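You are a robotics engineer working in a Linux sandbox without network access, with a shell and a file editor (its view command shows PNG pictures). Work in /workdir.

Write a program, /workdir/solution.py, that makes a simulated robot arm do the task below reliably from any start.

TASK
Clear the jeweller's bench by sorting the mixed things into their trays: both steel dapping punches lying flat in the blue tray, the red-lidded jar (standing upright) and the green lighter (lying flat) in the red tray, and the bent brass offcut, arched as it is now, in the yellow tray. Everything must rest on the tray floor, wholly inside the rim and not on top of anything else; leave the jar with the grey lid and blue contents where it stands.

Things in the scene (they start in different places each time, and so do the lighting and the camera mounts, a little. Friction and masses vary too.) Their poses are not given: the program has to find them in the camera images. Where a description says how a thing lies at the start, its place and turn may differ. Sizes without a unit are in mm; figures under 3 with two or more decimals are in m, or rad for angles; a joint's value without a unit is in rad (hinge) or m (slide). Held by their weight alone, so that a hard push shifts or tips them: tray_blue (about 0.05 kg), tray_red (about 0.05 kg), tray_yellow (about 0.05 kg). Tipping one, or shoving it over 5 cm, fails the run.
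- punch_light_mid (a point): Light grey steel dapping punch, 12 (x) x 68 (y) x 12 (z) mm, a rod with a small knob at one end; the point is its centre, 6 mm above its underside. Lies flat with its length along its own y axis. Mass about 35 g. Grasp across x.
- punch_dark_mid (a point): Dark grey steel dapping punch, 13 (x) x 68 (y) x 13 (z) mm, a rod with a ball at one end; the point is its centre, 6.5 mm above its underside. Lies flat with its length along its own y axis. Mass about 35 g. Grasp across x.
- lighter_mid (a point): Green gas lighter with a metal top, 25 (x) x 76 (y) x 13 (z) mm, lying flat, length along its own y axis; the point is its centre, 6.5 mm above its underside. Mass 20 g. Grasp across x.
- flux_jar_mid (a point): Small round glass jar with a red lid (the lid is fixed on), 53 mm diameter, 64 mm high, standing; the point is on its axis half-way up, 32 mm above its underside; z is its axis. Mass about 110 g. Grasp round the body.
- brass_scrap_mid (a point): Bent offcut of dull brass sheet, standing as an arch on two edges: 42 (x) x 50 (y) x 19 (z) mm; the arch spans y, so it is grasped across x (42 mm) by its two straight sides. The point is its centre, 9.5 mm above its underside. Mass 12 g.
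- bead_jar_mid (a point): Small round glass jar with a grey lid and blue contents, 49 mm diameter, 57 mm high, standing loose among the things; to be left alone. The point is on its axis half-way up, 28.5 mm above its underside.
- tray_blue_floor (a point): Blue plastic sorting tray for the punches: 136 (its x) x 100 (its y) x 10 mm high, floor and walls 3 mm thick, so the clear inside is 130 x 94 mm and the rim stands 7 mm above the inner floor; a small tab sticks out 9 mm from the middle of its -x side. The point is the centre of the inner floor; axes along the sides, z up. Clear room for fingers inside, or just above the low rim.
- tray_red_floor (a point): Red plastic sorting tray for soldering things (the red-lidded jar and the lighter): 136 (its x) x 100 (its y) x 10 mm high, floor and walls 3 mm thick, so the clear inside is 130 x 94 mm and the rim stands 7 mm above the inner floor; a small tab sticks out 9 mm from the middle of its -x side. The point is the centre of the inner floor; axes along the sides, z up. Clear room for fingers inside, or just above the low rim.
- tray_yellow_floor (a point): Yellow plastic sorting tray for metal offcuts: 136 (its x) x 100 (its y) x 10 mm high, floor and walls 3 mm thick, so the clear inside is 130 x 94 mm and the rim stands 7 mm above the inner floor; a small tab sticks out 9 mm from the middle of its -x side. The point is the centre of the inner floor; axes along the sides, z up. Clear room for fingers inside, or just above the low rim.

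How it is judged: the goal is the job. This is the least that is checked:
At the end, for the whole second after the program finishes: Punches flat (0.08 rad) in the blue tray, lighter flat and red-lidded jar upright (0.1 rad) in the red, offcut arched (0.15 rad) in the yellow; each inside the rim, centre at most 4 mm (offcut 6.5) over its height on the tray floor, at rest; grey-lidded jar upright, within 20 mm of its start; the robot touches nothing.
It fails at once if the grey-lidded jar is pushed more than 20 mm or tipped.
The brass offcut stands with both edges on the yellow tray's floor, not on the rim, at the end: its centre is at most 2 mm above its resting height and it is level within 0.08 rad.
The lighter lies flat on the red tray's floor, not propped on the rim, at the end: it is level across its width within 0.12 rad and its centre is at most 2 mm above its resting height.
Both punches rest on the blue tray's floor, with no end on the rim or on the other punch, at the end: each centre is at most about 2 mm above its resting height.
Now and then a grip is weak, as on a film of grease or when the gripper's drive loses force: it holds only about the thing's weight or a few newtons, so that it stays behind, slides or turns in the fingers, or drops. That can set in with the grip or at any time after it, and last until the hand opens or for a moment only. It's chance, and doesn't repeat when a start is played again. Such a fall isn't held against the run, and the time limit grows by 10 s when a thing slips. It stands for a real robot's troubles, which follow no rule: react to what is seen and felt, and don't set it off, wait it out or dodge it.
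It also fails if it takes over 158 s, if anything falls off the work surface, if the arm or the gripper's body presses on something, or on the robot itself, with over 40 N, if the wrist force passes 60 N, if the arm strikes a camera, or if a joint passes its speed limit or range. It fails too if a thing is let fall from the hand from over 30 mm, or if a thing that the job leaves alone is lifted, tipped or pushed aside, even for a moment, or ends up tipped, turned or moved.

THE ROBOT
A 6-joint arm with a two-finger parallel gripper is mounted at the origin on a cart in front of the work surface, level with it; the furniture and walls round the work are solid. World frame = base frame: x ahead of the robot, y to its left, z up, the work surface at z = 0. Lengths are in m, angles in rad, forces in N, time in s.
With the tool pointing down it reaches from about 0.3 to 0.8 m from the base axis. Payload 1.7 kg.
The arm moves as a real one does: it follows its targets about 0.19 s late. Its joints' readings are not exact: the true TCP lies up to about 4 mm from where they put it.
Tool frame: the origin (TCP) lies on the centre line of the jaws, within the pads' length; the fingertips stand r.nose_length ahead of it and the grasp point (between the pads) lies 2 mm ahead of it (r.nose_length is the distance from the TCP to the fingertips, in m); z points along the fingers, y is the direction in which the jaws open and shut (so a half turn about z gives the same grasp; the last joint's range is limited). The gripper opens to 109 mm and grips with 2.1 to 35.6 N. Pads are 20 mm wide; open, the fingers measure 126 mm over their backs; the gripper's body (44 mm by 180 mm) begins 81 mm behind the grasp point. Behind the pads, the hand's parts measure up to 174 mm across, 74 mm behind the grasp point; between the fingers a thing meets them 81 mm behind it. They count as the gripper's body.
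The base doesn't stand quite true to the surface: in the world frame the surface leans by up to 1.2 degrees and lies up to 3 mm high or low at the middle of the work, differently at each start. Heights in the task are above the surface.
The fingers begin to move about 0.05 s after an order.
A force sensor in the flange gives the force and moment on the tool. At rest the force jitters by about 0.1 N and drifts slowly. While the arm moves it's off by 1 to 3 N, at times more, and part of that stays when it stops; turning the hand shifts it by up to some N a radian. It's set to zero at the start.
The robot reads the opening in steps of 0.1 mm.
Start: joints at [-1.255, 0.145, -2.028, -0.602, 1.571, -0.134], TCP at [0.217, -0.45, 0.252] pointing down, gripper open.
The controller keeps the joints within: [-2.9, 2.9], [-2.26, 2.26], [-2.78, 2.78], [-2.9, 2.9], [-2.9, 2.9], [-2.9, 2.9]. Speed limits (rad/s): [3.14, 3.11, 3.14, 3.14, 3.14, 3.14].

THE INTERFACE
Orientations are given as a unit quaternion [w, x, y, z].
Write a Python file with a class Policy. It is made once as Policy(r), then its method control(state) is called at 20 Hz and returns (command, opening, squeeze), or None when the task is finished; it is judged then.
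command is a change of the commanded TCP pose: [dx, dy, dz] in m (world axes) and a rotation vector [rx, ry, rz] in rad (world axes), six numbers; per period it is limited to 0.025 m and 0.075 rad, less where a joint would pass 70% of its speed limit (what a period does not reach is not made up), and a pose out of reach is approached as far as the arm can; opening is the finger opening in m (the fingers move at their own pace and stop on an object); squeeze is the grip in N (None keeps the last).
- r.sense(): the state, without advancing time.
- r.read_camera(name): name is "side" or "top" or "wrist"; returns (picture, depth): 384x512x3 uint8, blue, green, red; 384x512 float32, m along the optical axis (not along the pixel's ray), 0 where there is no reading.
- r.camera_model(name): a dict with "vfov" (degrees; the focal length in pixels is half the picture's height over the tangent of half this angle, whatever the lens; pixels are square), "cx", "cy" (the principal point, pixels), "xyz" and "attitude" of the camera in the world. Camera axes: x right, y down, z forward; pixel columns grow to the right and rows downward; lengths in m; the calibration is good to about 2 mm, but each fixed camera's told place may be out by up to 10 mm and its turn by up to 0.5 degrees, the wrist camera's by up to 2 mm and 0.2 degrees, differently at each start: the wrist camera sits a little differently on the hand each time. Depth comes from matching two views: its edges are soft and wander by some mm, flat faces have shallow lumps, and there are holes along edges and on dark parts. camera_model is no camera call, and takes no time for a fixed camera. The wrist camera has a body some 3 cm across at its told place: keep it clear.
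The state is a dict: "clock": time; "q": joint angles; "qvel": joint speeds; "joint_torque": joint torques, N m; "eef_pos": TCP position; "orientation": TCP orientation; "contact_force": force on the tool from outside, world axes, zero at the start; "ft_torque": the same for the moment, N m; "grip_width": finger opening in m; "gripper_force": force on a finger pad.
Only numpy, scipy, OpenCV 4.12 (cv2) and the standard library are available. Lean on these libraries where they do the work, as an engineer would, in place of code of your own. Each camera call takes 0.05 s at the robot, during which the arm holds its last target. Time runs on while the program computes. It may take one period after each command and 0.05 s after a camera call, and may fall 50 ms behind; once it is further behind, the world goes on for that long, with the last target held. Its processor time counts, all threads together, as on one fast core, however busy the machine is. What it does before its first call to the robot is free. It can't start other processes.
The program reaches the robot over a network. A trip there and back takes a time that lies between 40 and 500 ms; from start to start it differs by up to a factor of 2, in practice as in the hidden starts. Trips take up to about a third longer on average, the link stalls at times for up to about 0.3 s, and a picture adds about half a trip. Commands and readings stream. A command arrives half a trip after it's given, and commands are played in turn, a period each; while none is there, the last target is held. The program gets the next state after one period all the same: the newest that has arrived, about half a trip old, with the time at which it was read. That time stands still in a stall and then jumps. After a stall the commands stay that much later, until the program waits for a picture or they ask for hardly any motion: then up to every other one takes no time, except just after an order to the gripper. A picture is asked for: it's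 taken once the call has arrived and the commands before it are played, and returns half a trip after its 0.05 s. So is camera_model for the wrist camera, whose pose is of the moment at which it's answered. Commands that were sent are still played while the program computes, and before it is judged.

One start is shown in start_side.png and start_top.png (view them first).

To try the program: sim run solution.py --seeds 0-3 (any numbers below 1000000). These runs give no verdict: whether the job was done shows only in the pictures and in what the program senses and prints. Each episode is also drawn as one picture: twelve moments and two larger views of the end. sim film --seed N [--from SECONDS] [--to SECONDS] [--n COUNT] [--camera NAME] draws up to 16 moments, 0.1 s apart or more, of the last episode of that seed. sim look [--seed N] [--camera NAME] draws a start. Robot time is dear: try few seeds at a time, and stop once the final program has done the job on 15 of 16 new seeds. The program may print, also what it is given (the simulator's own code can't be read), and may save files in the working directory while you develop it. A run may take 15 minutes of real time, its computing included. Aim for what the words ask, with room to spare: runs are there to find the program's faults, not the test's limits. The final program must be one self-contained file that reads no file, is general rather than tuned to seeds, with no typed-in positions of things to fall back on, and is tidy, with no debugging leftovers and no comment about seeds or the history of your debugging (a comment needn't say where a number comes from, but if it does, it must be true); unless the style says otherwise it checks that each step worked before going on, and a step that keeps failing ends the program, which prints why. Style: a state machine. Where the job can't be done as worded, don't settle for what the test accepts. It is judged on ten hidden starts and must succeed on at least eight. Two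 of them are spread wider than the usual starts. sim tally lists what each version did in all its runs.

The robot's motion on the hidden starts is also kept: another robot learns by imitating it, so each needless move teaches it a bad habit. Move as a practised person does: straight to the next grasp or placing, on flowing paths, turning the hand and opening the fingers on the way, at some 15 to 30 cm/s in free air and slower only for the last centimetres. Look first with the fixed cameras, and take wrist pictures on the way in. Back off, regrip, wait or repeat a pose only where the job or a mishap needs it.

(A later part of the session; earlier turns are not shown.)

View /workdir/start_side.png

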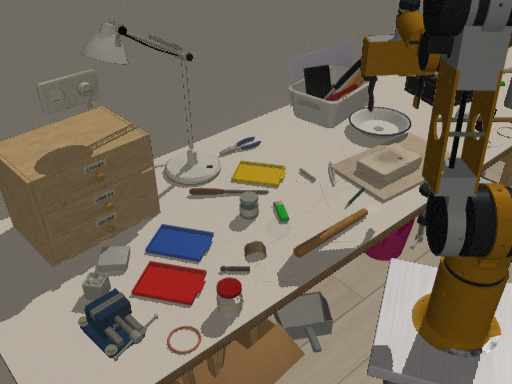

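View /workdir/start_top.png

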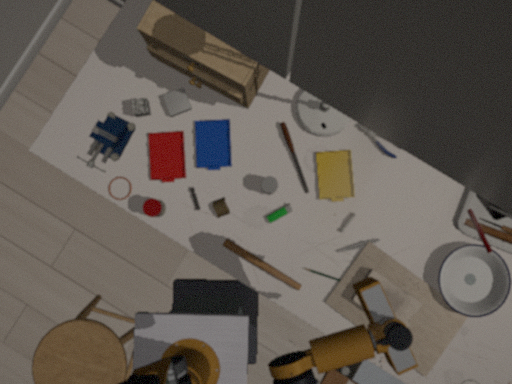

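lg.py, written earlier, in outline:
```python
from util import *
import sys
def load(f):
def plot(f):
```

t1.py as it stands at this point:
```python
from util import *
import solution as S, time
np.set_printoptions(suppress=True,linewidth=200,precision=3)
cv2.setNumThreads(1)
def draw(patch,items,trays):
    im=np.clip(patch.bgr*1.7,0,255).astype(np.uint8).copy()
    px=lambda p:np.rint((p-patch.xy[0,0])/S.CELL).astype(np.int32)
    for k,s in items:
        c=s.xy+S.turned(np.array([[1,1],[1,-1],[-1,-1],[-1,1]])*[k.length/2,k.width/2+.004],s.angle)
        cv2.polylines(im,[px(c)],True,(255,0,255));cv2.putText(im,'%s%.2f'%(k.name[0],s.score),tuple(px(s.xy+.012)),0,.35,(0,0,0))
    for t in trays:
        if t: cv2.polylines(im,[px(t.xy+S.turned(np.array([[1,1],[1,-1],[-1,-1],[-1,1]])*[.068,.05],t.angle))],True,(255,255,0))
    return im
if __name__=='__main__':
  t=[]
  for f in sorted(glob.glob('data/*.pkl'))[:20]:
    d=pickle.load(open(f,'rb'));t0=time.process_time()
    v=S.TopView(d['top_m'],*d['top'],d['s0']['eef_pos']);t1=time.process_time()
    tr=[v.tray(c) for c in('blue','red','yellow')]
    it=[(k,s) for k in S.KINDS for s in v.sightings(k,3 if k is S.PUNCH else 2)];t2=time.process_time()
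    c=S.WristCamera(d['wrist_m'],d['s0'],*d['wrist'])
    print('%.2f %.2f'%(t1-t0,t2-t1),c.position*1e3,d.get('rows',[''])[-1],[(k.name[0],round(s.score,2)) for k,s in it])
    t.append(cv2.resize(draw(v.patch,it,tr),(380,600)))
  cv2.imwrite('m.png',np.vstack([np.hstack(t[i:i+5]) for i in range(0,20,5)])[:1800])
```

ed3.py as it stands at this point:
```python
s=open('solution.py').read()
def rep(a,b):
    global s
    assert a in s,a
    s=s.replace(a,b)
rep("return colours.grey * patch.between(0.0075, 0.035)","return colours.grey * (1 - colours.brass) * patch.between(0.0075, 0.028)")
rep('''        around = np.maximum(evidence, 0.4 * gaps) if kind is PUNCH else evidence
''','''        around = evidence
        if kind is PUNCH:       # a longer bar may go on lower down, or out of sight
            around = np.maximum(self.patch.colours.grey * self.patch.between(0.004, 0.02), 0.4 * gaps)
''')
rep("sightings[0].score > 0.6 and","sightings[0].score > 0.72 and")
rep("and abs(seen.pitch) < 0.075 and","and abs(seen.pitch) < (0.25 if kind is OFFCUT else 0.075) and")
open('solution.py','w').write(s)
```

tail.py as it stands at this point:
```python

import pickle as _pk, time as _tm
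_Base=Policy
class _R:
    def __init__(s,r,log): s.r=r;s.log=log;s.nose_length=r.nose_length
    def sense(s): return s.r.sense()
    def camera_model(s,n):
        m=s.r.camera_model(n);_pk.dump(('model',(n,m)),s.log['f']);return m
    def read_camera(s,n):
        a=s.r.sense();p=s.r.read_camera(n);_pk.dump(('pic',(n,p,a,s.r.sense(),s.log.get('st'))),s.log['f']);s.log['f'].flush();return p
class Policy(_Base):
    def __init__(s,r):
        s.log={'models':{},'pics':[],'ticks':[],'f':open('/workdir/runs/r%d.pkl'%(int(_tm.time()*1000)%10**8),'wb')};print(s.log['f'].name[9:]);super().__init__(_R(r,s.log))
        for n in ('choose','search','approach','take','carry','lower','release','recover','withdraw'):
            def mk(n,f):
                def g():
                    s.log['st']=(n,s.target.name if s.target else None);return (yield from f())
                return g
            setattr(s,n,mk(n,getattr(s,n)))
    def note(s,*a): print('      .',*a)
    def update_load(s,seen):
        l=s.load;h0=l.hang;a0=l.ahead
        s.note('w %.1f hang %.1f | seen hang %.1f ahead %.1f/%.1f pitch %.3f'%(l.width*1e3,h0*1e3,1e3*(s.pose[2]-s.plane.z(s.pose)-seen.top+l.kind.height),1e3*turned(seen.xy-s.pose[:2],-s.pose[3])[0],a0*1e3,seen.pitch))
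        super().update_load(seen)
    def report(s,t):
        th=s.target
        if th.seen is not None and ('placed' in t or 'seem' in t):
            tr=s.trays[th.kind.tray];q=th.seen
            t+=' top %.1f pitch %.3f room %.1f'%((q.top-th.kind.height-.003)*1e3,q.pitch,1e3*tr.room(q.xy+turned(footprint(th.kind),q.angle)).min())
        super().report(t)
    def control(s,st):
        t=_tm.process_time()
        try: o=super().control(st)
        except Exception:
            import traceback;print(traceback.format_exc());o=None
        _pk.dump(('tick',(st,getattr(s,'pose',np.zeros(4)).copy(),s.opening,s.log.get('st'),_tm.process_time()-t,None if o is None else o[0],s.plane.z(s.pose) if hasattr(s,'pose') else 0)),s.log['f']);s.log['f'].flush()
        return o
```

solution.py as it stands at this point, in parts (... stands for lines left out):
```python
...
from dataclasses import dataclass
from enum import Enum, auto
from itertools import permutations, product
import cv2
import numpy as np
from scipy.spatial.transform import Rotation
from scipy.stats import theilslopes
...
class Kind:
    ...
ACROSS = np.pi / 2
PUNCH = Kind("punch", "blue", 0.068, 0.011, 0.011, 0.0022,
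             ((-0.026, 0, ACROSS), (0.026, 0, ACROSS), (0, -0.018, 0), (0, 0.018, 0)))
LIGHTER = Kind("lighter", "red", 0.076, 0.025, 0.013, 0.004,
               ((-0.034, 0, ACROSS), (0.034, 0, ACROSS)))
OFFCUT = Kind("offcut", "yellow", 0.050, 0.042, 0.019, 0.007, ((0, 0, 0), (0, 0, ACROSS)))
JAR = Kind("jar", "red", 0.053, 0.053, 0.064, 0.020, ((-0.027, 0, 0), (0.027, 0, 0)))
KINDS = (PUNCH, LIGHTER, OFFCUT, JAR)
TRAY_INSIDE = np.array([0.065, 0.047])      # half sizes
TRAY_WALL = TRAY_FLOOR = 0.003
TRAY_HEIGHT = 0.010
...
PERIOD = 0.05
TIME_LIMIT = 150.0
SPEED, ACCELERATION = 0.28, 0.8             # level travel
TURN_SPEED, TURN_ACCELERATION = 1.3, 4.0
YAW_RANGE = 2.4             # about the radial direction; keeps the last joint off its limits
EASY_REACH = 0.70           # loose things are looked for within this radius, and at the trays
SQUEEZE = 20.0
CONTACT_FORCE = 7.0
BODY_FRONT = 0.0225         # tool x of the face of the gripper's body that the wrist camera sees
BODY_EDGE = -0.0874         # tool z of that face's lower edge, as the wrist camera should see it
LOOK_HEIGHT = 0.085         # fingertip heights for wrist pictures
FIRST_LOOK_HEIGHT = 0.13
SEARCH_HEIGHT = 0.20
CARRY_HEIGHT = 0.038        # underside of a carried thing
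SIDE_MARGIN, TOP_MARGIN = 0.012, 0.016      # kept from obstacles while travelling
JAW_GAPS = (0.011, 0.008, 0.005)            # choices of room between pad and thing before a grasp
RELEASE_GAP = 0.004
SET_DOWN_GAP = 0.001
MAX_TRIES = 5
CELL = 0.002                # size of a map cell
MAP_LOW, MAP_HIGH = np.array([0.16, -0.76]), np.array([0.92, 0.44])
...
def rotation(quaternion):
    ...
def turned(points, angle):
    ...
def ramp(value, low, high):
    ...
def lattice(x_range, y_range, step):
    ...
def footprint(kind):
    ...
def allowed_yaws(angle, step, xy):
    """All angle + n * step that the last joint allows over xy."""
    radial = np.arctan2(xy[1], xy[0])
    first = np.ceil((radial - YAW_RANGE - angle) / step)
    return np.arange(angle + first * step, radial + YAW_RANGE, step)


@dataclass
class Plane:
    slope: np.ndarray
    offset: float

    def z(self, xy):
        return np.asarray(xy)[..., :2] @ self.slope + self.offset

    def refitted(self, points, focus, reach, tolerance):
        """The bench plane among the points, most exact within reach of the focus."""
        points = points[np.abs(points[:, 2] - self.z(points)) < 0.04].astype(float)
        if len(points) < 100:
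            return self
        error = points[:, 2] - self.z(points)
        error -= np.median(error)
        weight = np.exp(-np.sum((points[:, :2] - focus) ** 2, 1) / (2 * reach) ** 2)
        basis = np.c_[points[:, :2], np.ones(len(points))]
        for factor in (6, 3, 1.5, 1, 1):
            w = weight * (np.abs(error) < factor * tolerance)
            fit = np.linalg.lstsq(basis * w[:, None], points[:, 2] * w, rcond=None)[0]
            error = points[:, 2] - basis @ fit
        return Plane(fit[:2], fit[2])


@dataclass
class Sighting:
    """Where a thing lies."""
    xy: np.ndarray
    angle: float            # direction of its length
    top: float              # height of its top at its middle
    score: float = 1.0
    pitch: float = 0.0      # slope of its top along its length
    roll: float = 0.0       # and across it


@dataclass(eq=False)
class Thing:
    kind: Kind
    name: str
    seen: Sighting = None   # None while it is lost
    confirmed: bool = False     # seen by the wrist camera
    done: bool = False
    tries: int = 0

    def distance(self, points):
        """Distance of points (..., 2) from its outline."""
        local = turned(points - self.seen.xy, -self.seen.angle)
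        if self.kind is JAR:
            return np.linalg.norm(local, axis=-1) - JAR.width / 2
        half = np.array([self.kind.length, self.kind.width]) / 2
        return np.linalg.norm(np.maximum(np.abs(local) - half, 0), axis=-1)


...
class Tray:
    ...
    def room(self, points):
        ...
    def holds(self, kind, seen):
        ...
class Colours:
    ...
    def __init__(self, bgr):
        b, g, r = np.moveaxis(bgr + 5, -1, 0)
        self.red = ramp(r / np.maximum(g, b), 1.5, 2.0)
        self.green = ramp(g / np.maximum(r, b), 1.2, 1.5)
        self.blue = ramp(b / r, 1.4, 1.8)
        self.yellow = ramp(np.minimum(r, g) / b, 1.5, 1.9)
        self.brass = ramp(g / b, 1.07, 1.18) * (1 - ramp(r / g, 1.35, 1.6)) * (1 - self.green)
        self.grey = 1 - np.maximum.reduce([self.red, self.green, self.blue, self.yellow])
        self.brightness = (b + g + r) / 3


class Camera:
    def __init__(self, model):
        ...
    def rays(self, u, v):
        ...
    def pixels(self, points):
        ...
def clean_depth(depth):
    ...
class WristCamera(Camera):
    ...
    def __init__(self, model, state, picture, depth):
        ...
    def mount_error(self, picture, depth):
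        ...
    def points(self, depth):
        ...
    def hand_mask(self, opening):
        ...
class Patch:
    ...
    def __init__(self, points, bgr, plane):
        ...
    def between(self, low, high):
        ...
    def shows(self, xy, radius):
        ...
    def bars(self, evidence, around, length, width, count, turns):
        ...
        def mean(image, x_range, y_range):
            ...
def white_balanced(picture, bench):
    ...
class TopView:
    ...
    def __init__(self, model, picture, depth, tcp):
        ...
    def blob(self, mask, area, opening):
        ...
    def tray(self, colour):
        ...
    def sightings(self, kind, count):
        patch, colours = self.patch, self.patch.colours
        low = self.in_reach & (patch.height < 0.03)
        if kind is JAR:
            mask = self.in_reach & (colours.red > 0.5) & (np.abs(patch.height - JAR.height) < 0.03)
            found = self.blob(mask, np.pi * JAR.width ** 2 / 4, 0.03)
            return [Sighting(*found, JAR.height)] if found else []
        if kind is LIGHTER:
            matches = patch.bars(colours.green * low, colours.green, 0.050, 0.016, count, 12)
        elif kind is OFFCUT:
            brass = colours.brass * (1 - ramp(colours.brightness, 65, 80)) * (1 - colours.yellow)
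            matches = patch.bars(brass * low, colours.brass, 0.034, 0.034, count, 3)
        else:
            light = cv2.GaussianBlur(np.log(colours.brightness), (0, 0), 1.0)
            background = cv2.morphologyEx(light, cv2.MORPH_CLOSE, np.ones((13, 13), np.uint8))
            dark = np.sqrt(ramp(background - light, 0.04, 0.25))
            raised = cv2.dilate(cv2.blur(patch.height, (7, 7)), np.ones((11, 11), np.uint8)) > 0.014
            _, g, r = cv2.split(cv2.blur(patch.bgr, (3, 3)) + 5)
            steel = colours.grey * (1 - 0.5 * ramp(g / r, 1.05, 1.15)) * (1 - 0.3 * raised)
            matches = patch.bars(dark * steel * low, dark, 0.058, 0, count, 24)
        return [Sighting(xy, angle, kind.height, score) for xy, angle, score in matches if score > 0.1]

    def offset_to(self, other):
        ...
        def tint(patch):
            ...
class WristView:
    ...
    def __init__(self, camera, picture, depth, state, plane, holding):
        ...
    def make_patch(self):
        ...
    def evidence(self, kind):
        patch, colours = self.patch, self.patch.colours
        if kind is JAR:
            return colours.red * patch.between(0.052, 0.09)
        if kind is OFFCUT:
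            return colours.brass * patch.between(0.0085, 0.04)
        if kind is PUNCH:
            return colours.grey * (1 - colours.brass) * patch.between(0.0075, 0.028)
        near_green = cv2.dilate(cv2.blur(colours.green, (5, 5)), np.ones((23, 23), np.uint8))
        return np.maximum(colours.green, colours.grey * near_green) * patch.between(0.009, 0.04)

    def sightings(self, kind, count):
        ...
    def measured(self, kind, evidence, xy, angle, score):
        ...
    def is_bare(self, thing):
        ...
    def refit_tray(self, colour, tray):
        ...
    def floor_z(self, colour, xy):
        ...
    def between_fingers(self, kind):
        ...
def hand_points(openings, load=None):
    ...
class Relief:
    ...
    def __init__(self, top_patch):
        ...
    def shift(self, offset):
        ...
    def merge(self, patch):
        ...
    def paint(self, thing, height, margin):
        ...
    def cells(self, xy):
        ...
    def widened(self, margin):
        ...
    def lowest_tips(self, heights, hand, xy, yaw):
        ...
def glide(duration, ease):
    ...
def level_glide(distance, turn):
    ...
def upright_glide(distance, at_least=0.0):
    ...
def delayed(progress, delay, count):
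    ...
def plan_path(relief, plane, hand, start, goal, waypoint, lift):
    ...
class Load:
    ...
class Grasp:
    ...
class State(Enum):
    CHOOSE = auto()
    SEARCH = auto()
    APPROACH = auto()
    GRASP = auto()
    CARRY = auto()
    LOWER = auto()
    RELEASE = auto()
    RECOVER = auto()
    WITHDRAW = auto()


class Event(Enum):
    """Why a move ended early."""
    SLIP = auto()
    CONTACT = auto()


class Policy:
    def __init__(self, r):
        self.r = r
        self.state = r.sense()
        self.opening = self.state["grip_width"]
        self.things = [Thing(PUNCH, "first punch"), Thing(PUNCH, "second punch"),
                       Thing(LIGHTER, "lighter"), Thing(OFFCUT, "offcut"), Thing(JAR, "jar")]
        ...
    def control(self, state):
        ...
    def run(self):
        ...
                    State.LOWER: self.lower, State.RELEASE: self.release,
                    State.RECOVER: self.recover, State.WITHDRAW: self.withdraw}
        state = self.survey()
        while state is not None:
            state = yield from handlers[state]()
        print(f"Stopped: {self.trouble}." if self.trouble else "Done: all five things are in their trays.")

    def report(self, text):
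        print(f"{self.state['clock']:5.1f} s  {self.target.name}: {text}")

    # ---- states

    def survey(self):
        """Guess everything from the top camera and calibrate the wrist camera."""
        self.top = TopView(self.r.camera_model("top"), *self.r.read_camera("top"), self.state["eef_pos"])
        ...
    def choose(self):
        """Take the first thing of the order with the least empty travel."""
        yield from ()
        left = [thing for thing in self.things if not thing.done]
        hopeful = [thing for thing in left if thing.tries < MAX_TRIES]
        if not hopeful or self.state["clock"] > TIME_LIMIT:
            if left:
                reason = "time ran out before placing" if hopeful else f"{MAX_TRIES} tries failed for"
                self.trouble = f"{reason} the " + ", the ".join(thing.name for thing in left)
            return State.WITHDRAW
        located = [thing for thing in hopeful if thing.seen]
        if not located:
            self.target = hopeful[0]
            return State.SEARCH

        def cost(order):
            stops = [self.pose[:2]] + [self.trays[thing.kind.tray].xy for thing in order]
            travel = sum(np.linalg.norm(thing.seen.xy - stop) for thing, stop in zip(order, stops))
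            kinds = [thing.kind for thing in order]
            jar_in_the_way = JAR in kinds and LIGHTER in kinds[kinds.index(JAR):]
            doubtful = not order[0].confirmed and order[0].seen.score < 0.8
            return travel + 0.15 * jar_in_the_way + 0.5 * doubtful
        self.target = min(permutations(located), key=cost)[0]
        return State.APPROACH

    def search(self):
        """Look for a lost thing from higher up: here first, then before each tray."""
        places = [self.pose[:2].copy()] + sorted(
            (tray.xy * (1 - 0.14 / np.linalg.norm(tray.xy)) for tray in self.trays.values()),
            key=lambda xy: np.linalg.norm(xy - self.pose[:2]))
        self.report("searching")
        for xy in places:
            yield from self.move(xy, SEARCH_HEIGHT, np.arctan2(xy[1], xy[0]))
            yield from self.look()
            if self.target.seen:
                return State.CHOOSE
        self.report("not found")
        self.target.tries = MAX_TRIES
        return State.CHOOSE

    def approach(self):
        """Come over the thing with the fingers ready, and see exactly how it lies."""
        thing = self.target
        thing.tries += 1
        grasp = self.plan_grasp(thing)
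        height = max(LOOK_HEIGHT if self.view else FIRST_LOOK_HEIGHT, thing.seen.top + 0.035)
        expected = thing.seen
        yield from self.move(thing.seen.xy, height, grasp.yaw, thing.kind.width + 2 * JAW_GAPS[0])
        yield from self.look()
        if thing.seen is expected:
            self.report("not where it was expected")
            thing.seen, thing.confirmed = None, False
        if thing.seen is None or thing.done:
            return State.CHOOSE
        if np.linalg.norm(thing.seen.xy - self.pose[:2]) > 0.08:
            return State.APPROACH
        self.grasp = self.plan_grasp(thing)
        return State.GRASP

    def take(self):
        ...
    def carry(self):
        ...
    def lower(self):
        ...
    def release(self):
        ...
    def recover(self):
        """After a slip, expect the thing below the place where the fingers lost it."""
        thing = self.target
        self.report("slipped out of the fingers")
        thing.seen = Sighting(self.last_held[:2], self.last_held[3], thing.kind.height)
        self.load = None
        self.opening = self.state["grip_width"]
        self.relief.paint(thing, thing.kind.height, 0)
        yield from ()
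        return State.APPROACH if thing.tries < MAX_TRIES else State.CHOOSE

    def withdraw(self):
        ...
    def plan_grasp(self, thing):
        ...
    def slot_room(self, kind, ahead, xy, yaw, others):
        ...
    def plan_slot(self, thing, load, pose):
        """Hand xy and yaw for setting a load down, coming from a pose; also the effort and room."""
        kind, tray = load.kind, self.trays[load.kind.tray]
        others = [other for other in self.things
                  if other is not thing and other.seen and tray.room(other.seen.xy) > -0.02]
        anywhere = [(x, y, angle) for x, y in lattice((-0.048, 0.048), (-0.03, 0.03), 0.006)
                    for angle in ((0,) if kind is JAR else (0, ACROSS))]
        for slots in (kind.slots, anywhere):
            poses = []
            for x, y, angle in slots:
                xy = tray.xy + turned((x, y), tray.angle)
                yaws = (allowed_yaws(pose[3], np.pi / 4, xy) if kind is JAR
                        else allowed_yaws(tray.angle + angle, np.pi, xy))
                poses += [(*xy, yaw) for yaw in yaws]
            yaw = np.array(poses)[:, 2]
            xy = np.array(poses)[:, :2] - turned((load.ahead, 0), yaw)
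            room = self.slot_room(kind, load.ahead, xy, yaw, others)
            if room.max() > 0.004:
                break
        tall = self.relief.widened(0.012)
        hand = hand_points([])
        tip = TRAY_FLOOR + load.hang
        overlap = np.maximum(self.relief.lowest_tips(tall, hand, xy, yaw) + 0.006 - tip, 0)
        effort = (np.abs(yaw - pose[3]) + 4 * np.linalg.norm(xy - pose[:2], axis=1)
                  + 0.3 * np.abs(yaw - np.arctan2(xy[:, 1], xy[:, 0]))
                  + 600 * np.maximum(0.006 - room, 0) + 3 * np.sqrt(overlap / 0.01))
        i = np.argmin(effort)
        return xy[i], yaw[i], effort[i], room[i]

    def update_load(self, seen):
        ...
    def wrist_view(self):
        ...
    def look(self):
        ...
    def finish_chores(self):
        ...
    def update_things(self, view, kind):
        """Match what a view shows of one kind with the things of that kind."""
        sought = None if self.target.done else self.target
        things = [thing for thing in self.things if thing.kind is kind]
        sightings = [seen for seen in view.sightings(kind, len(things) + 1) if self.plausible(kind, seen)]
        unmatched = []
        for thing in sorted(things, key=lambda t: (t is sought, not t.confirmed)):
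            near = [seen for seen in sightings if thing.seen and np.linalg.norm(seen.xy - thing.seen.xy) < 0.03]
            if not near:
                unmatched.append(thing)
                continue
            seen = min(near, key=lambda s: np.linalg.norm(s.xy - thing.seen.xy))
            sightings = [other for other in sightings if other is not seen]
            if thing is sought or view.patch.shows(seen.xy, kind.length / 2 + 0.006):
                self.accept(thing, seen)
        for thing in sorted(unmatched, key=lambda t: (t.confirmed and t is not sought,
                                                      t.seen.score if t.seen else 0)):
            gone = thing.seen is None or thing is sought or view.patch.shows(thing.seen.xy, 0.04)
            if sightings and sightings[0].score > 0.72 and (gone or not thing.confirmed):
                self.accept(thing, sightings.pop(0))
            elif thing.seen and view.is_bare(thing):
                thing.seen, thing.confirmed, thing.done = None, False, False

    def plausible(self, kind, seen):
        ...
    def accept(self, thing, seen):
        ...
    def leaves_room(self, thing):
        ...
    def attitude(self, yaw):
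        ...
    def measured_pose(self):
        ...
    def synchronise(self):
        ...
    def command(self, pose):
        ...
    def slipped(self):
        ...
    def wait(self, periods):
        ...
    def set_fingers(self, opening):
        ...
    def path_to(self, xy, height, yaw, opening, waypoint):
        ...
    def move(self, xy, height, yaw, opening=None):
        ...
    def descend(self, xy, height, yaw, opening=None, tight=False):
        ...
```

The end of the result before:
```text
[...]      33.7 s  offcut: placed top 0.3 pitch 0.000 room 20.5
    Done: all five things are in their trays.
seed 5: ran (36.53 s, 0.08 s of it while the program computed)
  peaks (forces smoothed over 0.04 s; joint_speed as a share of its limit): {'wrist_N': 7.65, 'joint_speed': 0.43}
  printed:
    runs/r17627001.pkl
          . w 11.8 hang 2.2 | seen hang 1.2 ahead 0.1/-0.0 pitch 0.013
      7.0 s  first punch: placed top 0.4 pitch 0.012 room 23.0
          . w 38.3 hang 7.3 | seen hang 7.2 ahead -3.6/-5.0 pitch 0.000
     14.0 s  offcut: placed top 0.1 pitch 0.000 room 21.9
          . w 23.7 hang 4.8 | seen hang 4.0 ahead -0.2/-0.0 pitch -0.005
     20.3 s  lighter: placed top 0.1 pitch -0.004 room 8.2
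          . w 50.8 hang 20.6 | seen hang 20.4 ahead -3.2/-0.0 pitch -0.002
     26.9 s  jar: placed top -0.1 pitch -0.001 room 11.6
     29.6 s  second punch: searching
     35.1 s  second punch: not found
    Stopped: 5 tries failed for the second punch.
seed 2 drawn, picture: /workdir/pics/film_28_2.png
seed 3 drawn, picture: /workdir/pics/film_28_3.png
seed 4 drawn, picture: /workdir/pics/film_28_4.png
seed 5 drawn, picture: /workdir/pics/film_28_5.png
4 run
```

```bash
cd /workdir; cat > replay.py <<'E'
from lg import *
import solution as S
np.set_printoptions(suppress=True,linewidth=250,precision=1)
cv2.setNumThreads(1)
from t1 import draw
class R:
    nose_length=.014
    def __init__(s,L): s.L=L;s.i=0;s.s=L['tick'][0][0]
    def sense(s): return s.s
    def camera_model(s,n): return s.L['model'][n]
    def read_camera(s,n): p=s.L['pic'][s.i];s.i+=1;s.s=p[3];return p[1]
tiles=[]
class P(S.Policy):
    def update_things(s,view,kind):
        raw=view.sightings(kind,3);old=[t.seen for t in s.things];super().update_things(view,kind)
        if any(o is not t.seen for o,t in zip(old,s.things)) or kind is s.target.kind:
          print('%.1f'%s.state['clock'],kind.name,[((q.xy*1e3).round().tolist(),round(float(q.score),2),round(q.top*1e3,1)) for q in raw],'->',[(t.name[:3],None if t.seen is None else (t.seen.xy*1e3).round().tolist(),'%d%d'%(t.confirmed,t.done)) for t in s.things if t.kind is kind])
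    def look(s):
        yield from super().look()
        im=draw(s.view.patch,[(t.kind,t.seen) for t in s.things if t.seen],s.trays.values());o=np.zeros((340,320,3),np.uint8);im=im[:340,:320];o[:im.shape[0],:im.shape[1]]=im
        cv2.putText(o,'%.1f'%s.state['clock'],(0,335),0,.5,(255,255,255));tiles.append(o)
if __name__=='__main__':
  L=load(sys.argv[1]);r=R(L);p=P(r)
  for i,k in enumerate(L['tick']):
    if k[0]['clock']>float(sys.argv[2]): break
    r.s=k[0] if i else r.s
    try:
        if p.control(k[0]) is None: break
    except IndexError: break
    if i==0: print([(t.name,None if t.seen is None else (t.seen.xy*1e3,round(float(t.seen.score),2))) for t in p.things])
  tiles+=[tiles[0]*0]*(-len(tiles)%6)
  cv2.imwrite(sys.argv[3] if len(sys.argv)>3 else 'm.png',np.vstack([np.hstack(tiles[i:i+6]) for i in range(0,len(tiles),6)]))
E
export OMP_NUM_THREADS=1 OPENBLAS_NUM_THREADS=1; python3 replay.py runs/r17627205.pkl 20 m1.png; python3 replay.py runs/r17627597.pkl 29 m2.png; python3 replay.py runs/r17627001.pkl 40 m3.png; python3 -c "
import cv2,numpy as np;cv2.imwrite('m.png',np.vstack([cv2.imread(f'm{i}.png') for i in (1,2,3)]))"
```

View /workdir/m.png

```text
[('first punch', (array([538., -42.]), 0.92)), ('second punch', (array([ 416., -232.]), 0.77)), ('lighter', (array([ 368., -292.]), 0.88)), ('offcut', (array([ 452., -136.]), 0.82)), ('jar', (array([440.,  24.]), 1.0))]
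2.2 lighter [([370.0, -299.0], 0.92, np.float64(13.1))] -> [('lig', [370.0, -299.0], '10')]
2.3 punch [([410.0, -233.0], 0.96, np.float64(11.1)), ([397.0, -312.0], 0.42, np.float64(12.4))] -> [('fir', [534.0, -44.0], '00'), ('sec', [410.0, -233.0], '10')]
2.3 offcut [([443.0, -135.0], 0.96, np.float64(18.9)), ([282.0, -227.0], 0.41, np.float64(23.2)), ([264.0, -256.0], 0.36, np.float64(22.0))] -> [('off', [443.0, -135.0], '10')]
6.2 punch [([533.0, -40.0], 0.84, np.float64(10.4))] -> [('fir', [533.0, -40.0], '10'), ('sec', [410.0, -233.0], '10')]
  7.3 s  lighter: placed
8.6 punch [([530.0, -42.0], 0.98, np.float64(10.2)), ([609.0, -84.0], 0.41, np.float64(15.1))] -> [('fir', [530.0, -42.0], '10'), ('sec', [410.0, -233.0], '10')]
8.7 lighter [([612.0, -54.0], 0.95, np.float64(16.3))] -> [('lig', [612.0, -54.0], '11')]
8.7 offcut [([442.0, -134.0], 0.99, np.float64(19.1))] -> [('off', [442.0, -134.0], '10')]
 12.8 s  first punch: placed
14.2 jar [([434.0, 20.0], 0.87, np.float64(63.9))] -> [('jar', [434.0, 20.0], '10')]
14.3 lighter [([611.0, -55.0], 0.97, np.float64(16.0))] -> [('lig', [611.0, -55.0], '11')]
 18.9 s  jar: does not seem to rest on the tray's floor
[('first punch', (array([ 434., -354.]), 0.84)), ('second punch', (array([ 386., -406.]), 0.84)), ('lighter', (array([ 456., -264.]), 0.91)), ('offcut', (array([456.,  12.]), 0.82)), ('jar', (array([ 489., -114.]), 1.0))]
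2.5 lighter [([457.0, -248.0], 0.96, np.float64(13.2))] -> [('lig', [457.0, -248.0], '10')]
2.6 punch [([439.0, -345.0], 1.0, np.float64(10.4)), ([389.0, -398.0], 0.95, np.float64(11.5)), ([680.0, -331.0], 0.43, np.float64(19.6))] -> [('fir', [439.0, -345.0], '10'), ('sec', [389.0, -398.0], '10')]
5.9 punch [([389.0, -399.0], 0.97, np.float64(11.5)), ([679.0, -492.0], 0.59, np.float64(11.9))] -> [('fir', [439.0, -345.0], '10'), ('sec', [389.0, -399.0], '10')]
  7.0 s  lighter: placed
8.6 punch [([387.0, -397.0], 0.91, np.float64(11.4)), ([444.0, -344.0], 0.5, np.float64(10.3)), ([533.0, -385.0], 0.43, np.float64(14.9))] -> [('fir', [444.0, -344.0], '10'), ('sec', [387.0, -397.0], '10')]
8.6 lighter [([530.0, -415.0], 0.98, np.float64(16.5))] -> [('lig', [530.0, -415.0], '11')]
 13.9 s  second punch: placed
15.4 jar [([490.0, -104.0], 0.95, np.float64(64.3))] -> [('jar', [490.0, -104.0], '10')]
 20.7 s  jar: placed
23.2 punch [([437.0, -345.0], 1.0, np.float64(10.2)), ([532.0, -386.0], 0.43, np.float64(15.2))] -> [('fir', [437.0, -345.0], '10'), ('sec', [617.0, -52.0], '11')]
23.3 lighter [([531.0, -416.0], 0.98, np.float64(16.4))] -> [('lig', [531.0, -416.0], '11')]
 28.4 s  first punch: does not seem to rest on the tray's floor
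[('first punch', (array([ 438., -222.]), 0.9)), ('second punch', (array([ 272., -360.]), 0.77)), ('lighter', (array([436.,  16.]), 0.91)), ('offcut', (array([ 516., -312.]), 0.84)), ('jar', (array([451.,  94.]), 1.0))]
2.5 punch [([440.0, -221.0], 0.51, np.float64(11.2))] -> [('fir', [440.0, -221.0], '10'), ('sec', [274.0, -358.0], '00')]
2.6 offcut [([521.0, -312.0], 0.99, np.float64(19.1))] -> [('off', [521.0, -312.0], '10')]
6.0 offcut [([520.0, -315.0], 0.96, np.float64(18.8))] -> [('off', [520.0, -315.0], '10')]
  7.0 s  first punch: placed
9.3 offcut [([520.0, -312.0], 0.94, np.float64(18.8))] -> [('off', [520.0, -312.0], '10')]
9.3 punch [([365.0, -317.0], 0.63, np.float64(10.6)), ([514.0, -416.0], 0.58, np.float64(14.5))] -> [('fir', [514.0, -416.0], '11'), ('sec', [274.0, -358.0], '00')]
 14.0 s  offcut: placed
15.9 lighter [([442.0, 14.0], 0.97, np.float64(13.3))] -> [('lig', [442.0, 14.0], '10')]
 20.3 s  lighter: placed
22.1 jar [([451.0, 92.0], 0.92, np.float64(64.2))] -> [('jar', [451.0, 92.0], '10')]
22.3 offcut [([606.0, 6.0], 0.96, np.float64(22.0))] -> [('off', [606.0, 6.0], '11')]
 26.9 s  jar: placed
29.6 punch [] -> [('fir', [514.0, -416.0], '11'), ('sec', None, '00')]
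 29.6 s  second punch: searching
30.9 punch [([365.0, -321.0], 0.55, np.float64(10.2))] -> [('fir', [514.0, -416.0], '11'), ('sec', None, '00')]
32.2 punch [([363.0, -319.0], 0.55, np.float64(10.2)), ([516.0, -417.0], 0.47, np.float64(14.2))] -> [('fir', [516.0, -417.0], '11'), ('sec', None, '00')]
32.3 lighter [([548.0, -124.0], 0.93, np.float64(16.2))] -> [('lig', [548.0, -124.0], '11')]
33.9 punch [([365.0, -319.0], 0.51, np.float64(9.2))] -> [('fir', [516.0, -417.0], '11'), ('sec', None, '00')]
33.9 lighter [([547.0, -124.0], 0.96, np.float64(16.1))] -> [('lig', [547.0, -124.0], '11')]
33.9 offcut [([607.0, 6.0], 0.98, np.float64(21.9)), ([295.0, -201.0], 0.37, np.float64(23.9))] -> [('off', [607.0, 6.0], '11')]
35.1 punch [([586.0, 230.0], 0.39, np.float64(17.8))] -> [('fir', [516.0, -417.0], '11'), ('sec', None, '00')]
 35.1 s  second punch: not found
35.1 lighter [([547.0, -124.0], 0.96, np.float64(16.0))] -> [('lig', [547.0, -124.0], '11')]
Stopped: 5 tries failed for the second punch.
```

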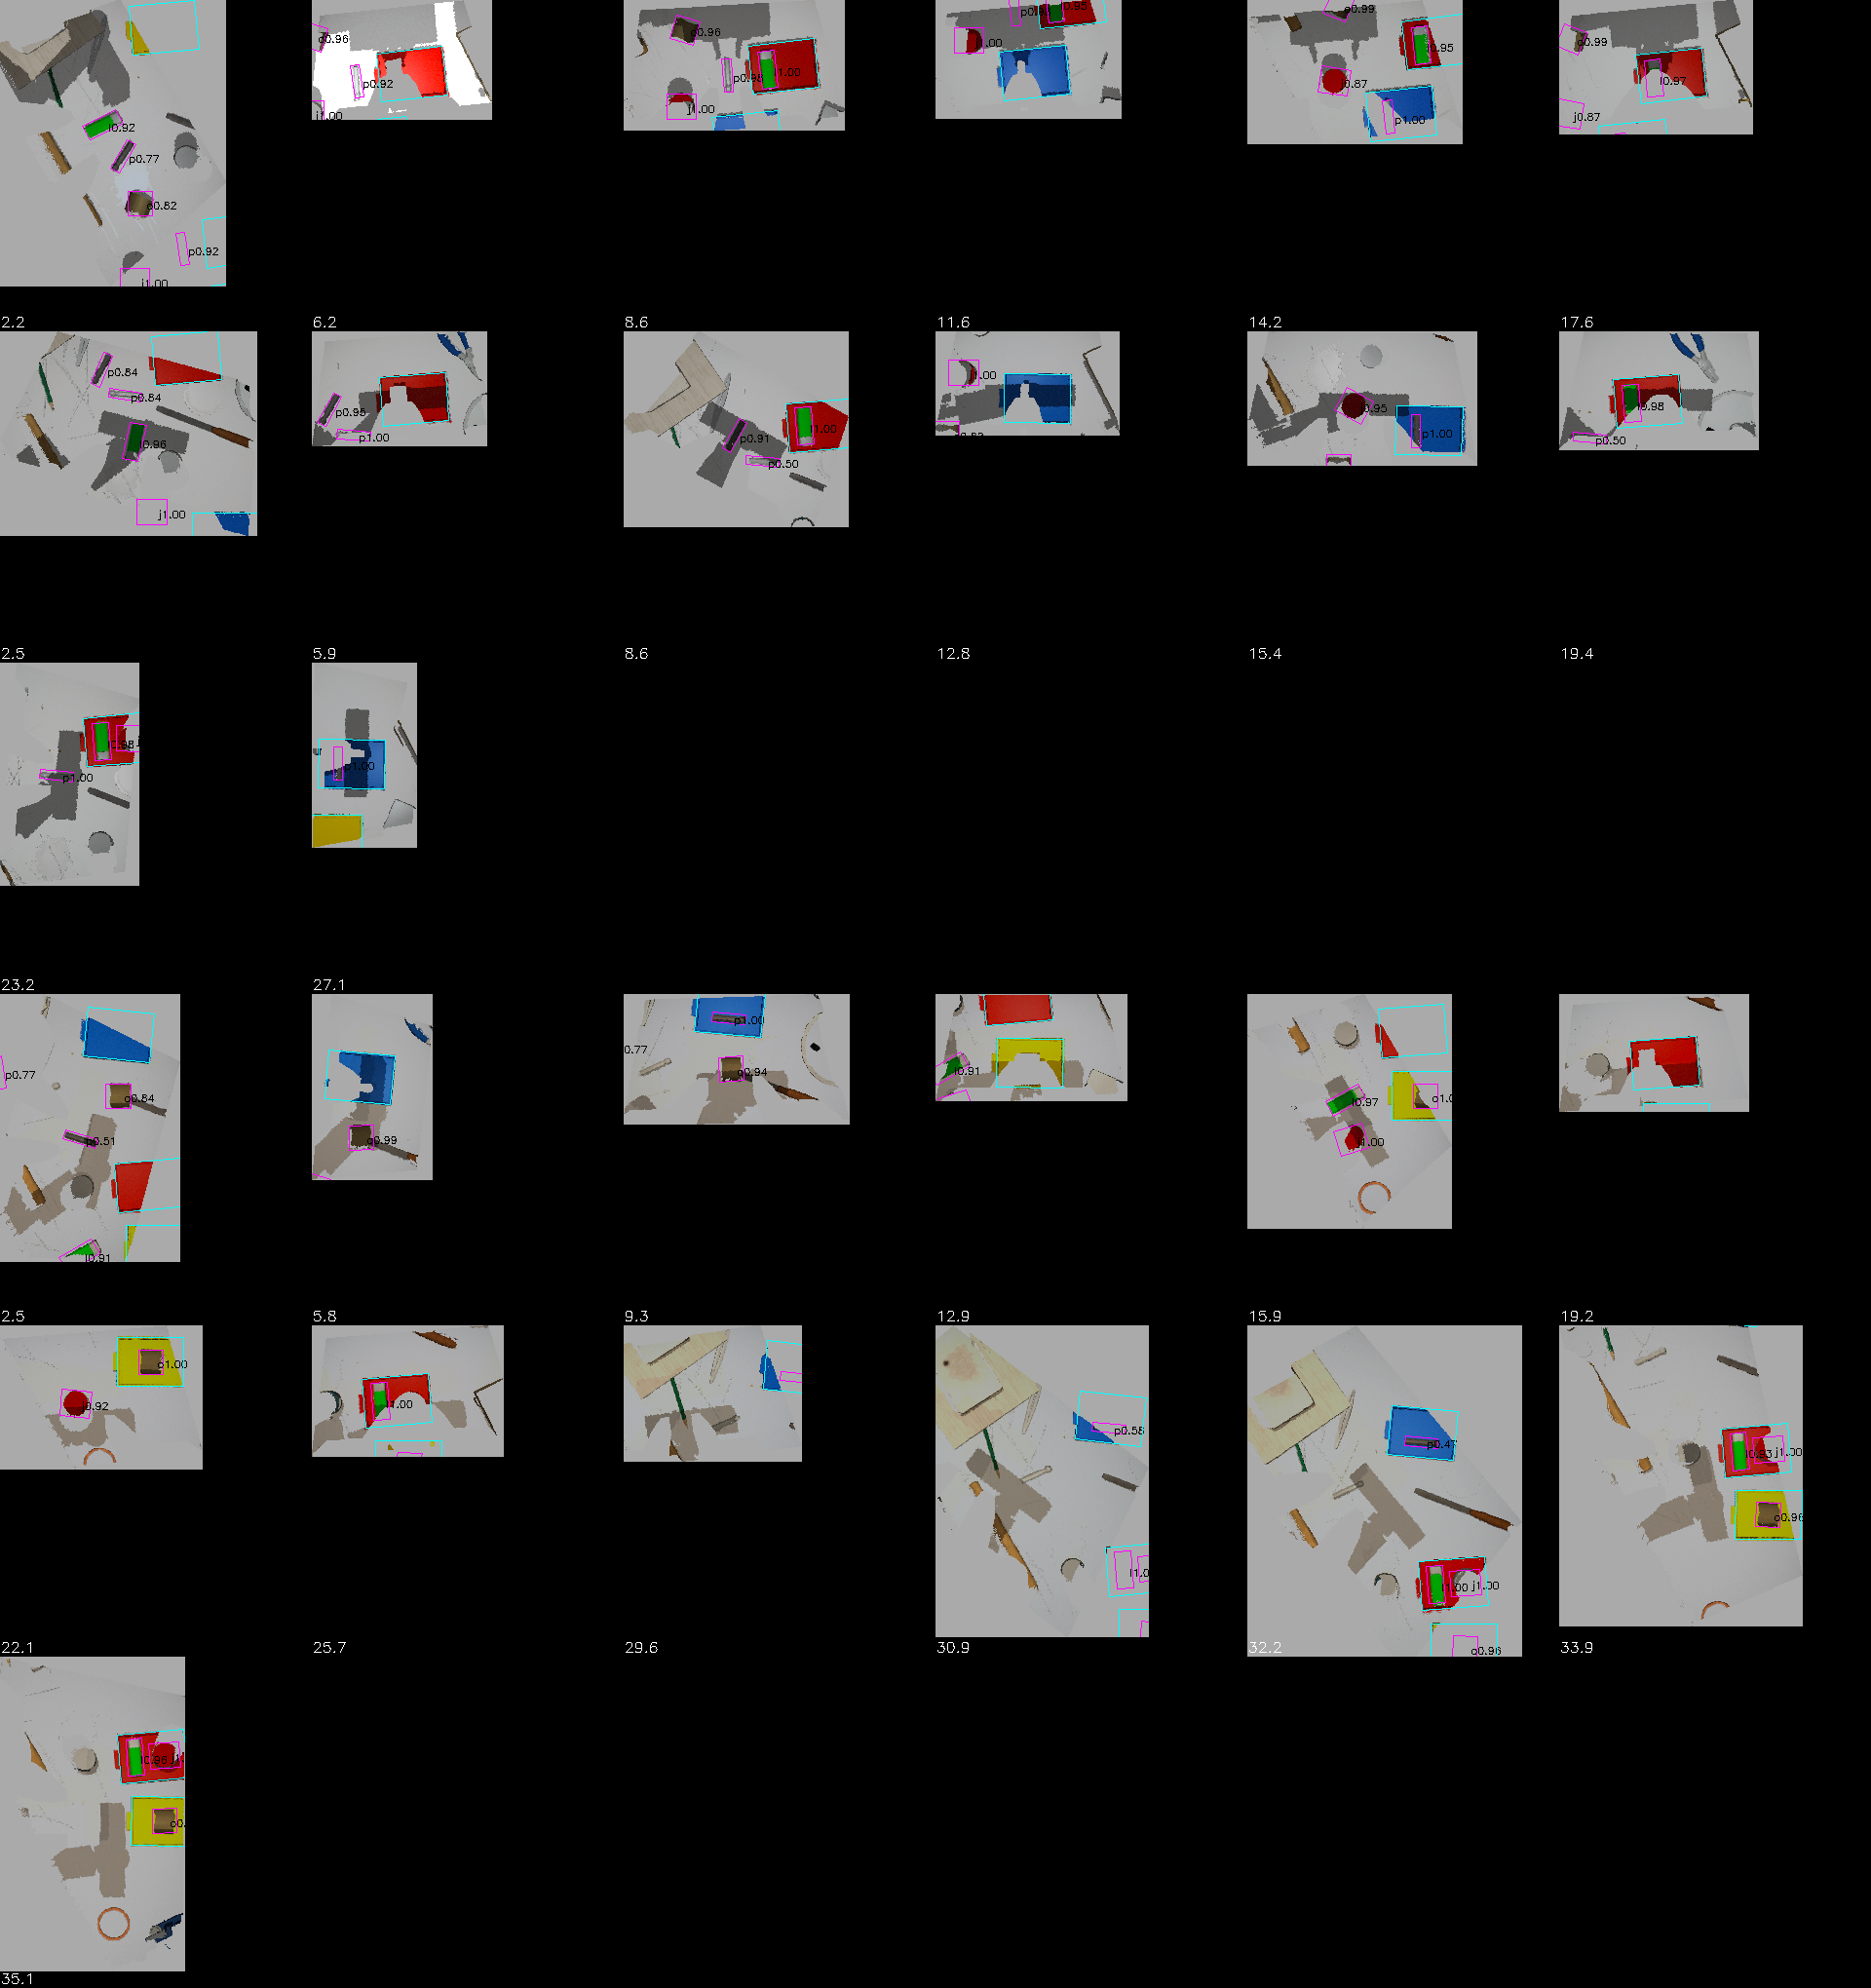

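```bash
cd /workdir; cat > ed6.py <<'E'
s=open('solution.py').read()
def rep(a,b):
    global s
    assert a in s,a
    s=s.replace(a,b)
rep('''        """Distance of points (..., 2) from its outline."""''','''        """Distance of points (..., 2) from its outline, negative inside."""''')
rep('''        half = np.array([self.kind.length, self.kind.width]) / 2
        return np.linalg.norm(np.maximum(np.abs(local) - half, 0), axis=-1)''','''        beyond = np.abs(local) - np.array([self.kind.length, self.kind.width]) / 2
        return np.linalg.norm(np.maximum(beyond, 0), axis=-1) + np.minimum(beyond.max(-1), 0)''')
rep("+ 600 * np.maximum(0.006 - room, 0) + 3","+ 300 * np.maximum(0.007 - room, 0) + 10 * (room < 0.004) + 3")
rep("self.yellow = ramp(np.minimum(r, g) / b, 1.5, 1.9)","self.yellow = ramp(np.minimum(r, g) / b, 1.4, 1.7)")
rep("colours.grey * (1 - colours.brass) * patch.between","colours.grey * patch.between")
rep(" * (1 - ramp(colours.brightness, 65, 80)) * (1 - colours.yellow)"," * (1 - ramp(colours.brightness, 65, 80))")
rep("seen = min(near, key=lambda s: np.linalg.norm(s.xy - thing.seen.xy))","seen = max(near, key=lambda s: s.score - 15 * np.linalg.norm(s.xy - thing.seen.xy))")
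rep('''        thing = self.target
        thing.tries += 1
''','''        thing = self.target
        if thing.tries >= MAX_TRIES or self.state["clock"] > TIME_LIMIT:
            return State.CHOOSE
        thing.tries += 1
''')
rep("return State.APPROACH if thing.tries < MAX_TRIES else State.CHOOSE","return State.APPROACH")
rep('''            if left:
                reason = "time ran out before placing" if hopeful else f"{MAX_TRIES} tries failed for"
                self.trouble = f"{reason} the " + ", the ".join(thing.name for thing in left)
''','''            self.trouble = "; ".join(f"no time was left for the {thing.name}" if thing in hopeful
                                     else f"gave up on the {thing.name} ({thing.status})" for thing in left)
''')
rep('''    tries: int = 0
''','''    tries: int = 0
    status: str = ""        # what last happened to it
''')
rep('''    def report(self, text):
''','''    def report(self, text):
        self.target.status = text
''')
rep('''        places = [self.pose[:2].copy()] + sorted(''','''        here = self.pose[:2] * min(0.52 / np.linalg.norm(self.pose[:2]), 1)
        places = [here] + sorted(''')
rep('''class Event(Enum):
    """Why a move ended early."""
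    SLIP = auto()
    CONTACT = auto()


''','')
open('solution.py','w').write(s)
t=open('tail.py').read()
t=t.replace("1e3*(s.pose[2]-s.plane","1e3*(s.measured_pose()[2]-s.plane").replace("seen.xy-s.pose[:2]","seen.xy-s.view.tcp[:2]")
open('tail.py','w').write(t)
E
python3 ed6.py; cat > z3.py <<'E'
from lg import *
import solution as S
cv2.setNumThreads(1)
for f in sys.argv[1:]:
  L=load(f);n,p,a,b,st=L['pic'][1];cam=S.WristCamera(L['model']['wrist'],b,*p);pl=S.Plane(np.zeros(2),0)
  v=S.TopView(L['model']['top'],*L['pic'][0][1],b['eef_pos']);print(f,[(k.name[0],(q.xy*1e3).round().astype(int).tolist(),round(float(q.score),2)) for k in (S.PUNCH,S.OFFCUT) for q in v.sightings(k,3)])
  R={}
  for n,p,a,b,st in L['pic'][2:18]:
    if st[0]=='release': continue
    w=S.WristView(cam,*p,b,pl,st[0]=='carry');pl=w.plane;w.make_patch()
    for k in S.KINDS:
        for q in w.sightings(k,3):
            key=next((c for c in R if c[0]==k.name and np.hypot(c[1]-q.xy[0]*1e3,c[2]-q.xy[1]*1e3)<15),(k.name,round(q.xy[0]*1e3),round(q.xy[1]*1e3)))
            R.setdefault(key,[]).append('%.2f/%.0f'%(q.score,q.top*1e3))
  for k in sorted(R):
    if k[0] in('punch','offcut'): print('   ',k,*R[k])
E
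OMP_NUM_THREADS=1 OPENBLAS_NUM_THREADS=1 python3 z3.py runs/*.pkl
```

```text
runs/r17327634.pkl [('p', [474, -110], 0.92), ('p', [454, 70], 0.8), ('p', [352, -440], 0.65), ('o', [508, 28], 0.81), ('o', [352, -112], 0.38), ('o', [324, -152], 0.31)]
    ('offcut', 314, -173) 0.37/25
    ('offcut', 339, -126) 0.39/26
    ('offcut', 499, 29) 0.96/19 0.99/19
    ('offcut', 524, 142) 0.36/11
    ('offcut', 594, 126) 0.73/21 0.65/22
    ('punch', 445, 68) 0.54/12 0.96/11 0.96/11
    ('punch', 468, -109) 0.90/10 0.95/10 0.95/10
    ('punch', 485, -318) 0.36/12
    ('punch', 498, 30) 0.43/17 0.38/17
    ('punch', 513, -454) 0.85/15
    ('punch', 579, -5) 0.44/15
    ('punch', 585, 231) 0.41/18
    ('punch', 591, 128) 0.42/20
    ('punch', 738, 57) 0.38/21
    ('punch', 748, 77) 0.38/21
runs/r17328286.pkl [('p', [534, -166], 0.94), ('p', [440, -276], 0.87), ('p', [340, -424], 0.64), ('o', [384, -332], 0.76), ('o', [340, -104], 0.37), ('o', [312, -144], 0.32)]
    ('offcut', 253, -275) 0.39/21
    ('offcut', 308, -182) 0.39/24
    ('offcut', 393, -348) 0.96/19 0.96/19
    ('offcut', 551, -82) 0.35/10
    ('offcut', 612, -50) 0.37/22
    ('offcut', 622, -65) 0.95/22 0.93/22
    ('offcut', 642, -263) 0.36/18
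    ('punch', 256, -272) 0.47/21
    ('punch', 391, -348) 0.46/17 0.43/17
    ('punch', 452, -289) 0.98/11
    ('punch', 508, -449) 0.41/15
    ('punch', 525, 28) 0.41/13 0.41/12
    ('punch', 539, -175) 0.38/10 0.97/10 0.96/10
    ('punch', 566, 122) 0.97/15 0.93/15 0.41/15
    ('punch', 600, -281) 0.41/10 0.38/10
    ('punch', 619, 119) 0.66/13
    ('punch', 629, -270) 0.54/15 0.60/15
    ('punch', 672, -368) 0.55/18
    ('punch', 686, -490) 0.61/12 0.50/12
    ('punch', 729, 55) 0.50/21 0.38/21
    ('punch', 763, 67) 0.37/21
runs/r17627001.pkl [('p', [438, -222], 0.9), ('p', [272, -360], 0.77), ('p', [364, -316], 0.75), ('o', [516, -312], 0.86), ('o', [352, -108], 0.28), ('o', [324, -144], 0.19)]
    ('offcut', 243, -292) 0.37/21
    ('offcut', 295, -201) 0.37/24
    ('offcut', 310, -176) 0.36/25
    ('offcut', 345, -112) 0.45/26
    ('offcut', 521, -312) 0.99/19 0.96/19 0.94/19
    ('offcut', 606, 6) 0.96/22 0.98/22
    ('punch', 169, -460) 0.40/9
    ('punch', 236, -430) 0.39/9 0.39/9 0.39/9
    ('punch', 365, -317) 0.98/11 0.48/10 0.93/10 0.97/10 0.88/9
    ('punch', 440, -221) 1.00/11
    ('punch', 468, 1) 0.42/12 0.43/12
    ('punch', 514, -416) 1.00/14 1.00/14
    ('punch', 544, -154) 0.42/15
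    ('punch', 560, -162) 0.38/11
    ('punch', 577, -287) 0.35/8
    ('punch', 600, -281) 0.48/9
runs/r17627205.pkl [('p', [538, -42], 0.92), ('p', [416, -232], 0.77), ('p', [356, -444], 0.68), ('o', [452, -136], 0.82), ('o', [356, -112], 0.36), ('o', [248, -276], 0.31)]
    ('offcut', 264, -256) 0.36/22
    ('offcut', 282, -227) 0.41/23
    ('offcut', 350, -100) 0.57/27
    ('offcut', 443, -135) 0.96/19 0.99/19 1.00/19 0.41/17 1.00/19 0.39/17 0.99/19
    ('offcut', 457, -129) 0.44/17
    ('punch', 278, -456) 0.38/9
    ('punch', 396, -313) 0.42/12
    ('punch', 410, -234) 0.96/11
    ('punch', 533, -40) 0.84/10 0.98/10
    ('punch', 594, -79) 0.39/15
    ('punch', 609, -83) 0.41/15 0.37/15 0.36/15 0.40/15 0.38/15
runs/r17627322.pkl [('p', [514, -234], 0.9), ('p', [258, -374], 0.65), ('p', [428, -164], 0.61), ('o', [424, 84], 0.8), ('o', [236, -272], 0.29), ('o', [340, -108], 0.25)]
    ('offcut', 268, -245) 0.43/23
    ('offcut', 310, -170) 0.40/25
    ('offcut', 326, -142) 0.40/26 0.39/25
    ('offcut', 342, -116) 0.41/26 0.43/26 0.38/26
    ('offcut', 431, 81) 0.92/19 0.93/19
    ('offcut', 552, -102) 0.36/11
    ('offcut', 624, -95) 0.99/22
    ('punch', 430, 82) 0.47/17
    ('punch', 440, -165) 0.97/10 0.98/10
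    ('punch', 477, -377) 0.38/15
    ('punch', 493, -344) 1.00/13 0.76/13 0.35/14
    ('punch', 525, -236) 0.95/11 0.97/11 0.98/11 0.98/11
    ('punch', 557, 81) 0.40/15
    ('punch', 592, -283) 0.37/8 0.41/9
    ('punch', 679, 190) 0.38/18
    ('punch', 722, 64) 0.39/19
    ('punch', 740, 63) 0.46/21
runs/r17627597.pkl [('p', [434, -354], 0.84), ('p', [386, -406], 0.84), ('p', [278, -362], 0.67), ('o', [456, 12], 0.82), ('o', [348, -124], 0.35), ('o', [324, -152], 0.33)]
    ('offcut', 253, -276) 0.37/21
    ('offcut', 327, -144) 0.41/25
    ('offcut', 343, -117) 0.44/26
    ('punch', 389, -398) 0.97/12 0.99/11 1.00/11
    ('punch', 439, -345) 1.00/10 0.50/10 1.00/10
    ('punch', 533, -385) 0.43/15 0.43/15
    ('punch', 607, -276) 0.44/9
    ('punch', 619, -55) 0.62/14
    ('punch', 643, -33) 0.83/20
    ('punch', 648, -69) 0.91/19
    ('punch', 679, -492) 0.59/12 0.64/12 0.39/12
    ('punch', 737, 53) 0.40/21 0.37/21 0.37/21
    ('punch', 744, 81) 0.38/21
    ('punch', 765, 68) 0.38/21 0.38/21 0.36/21
```

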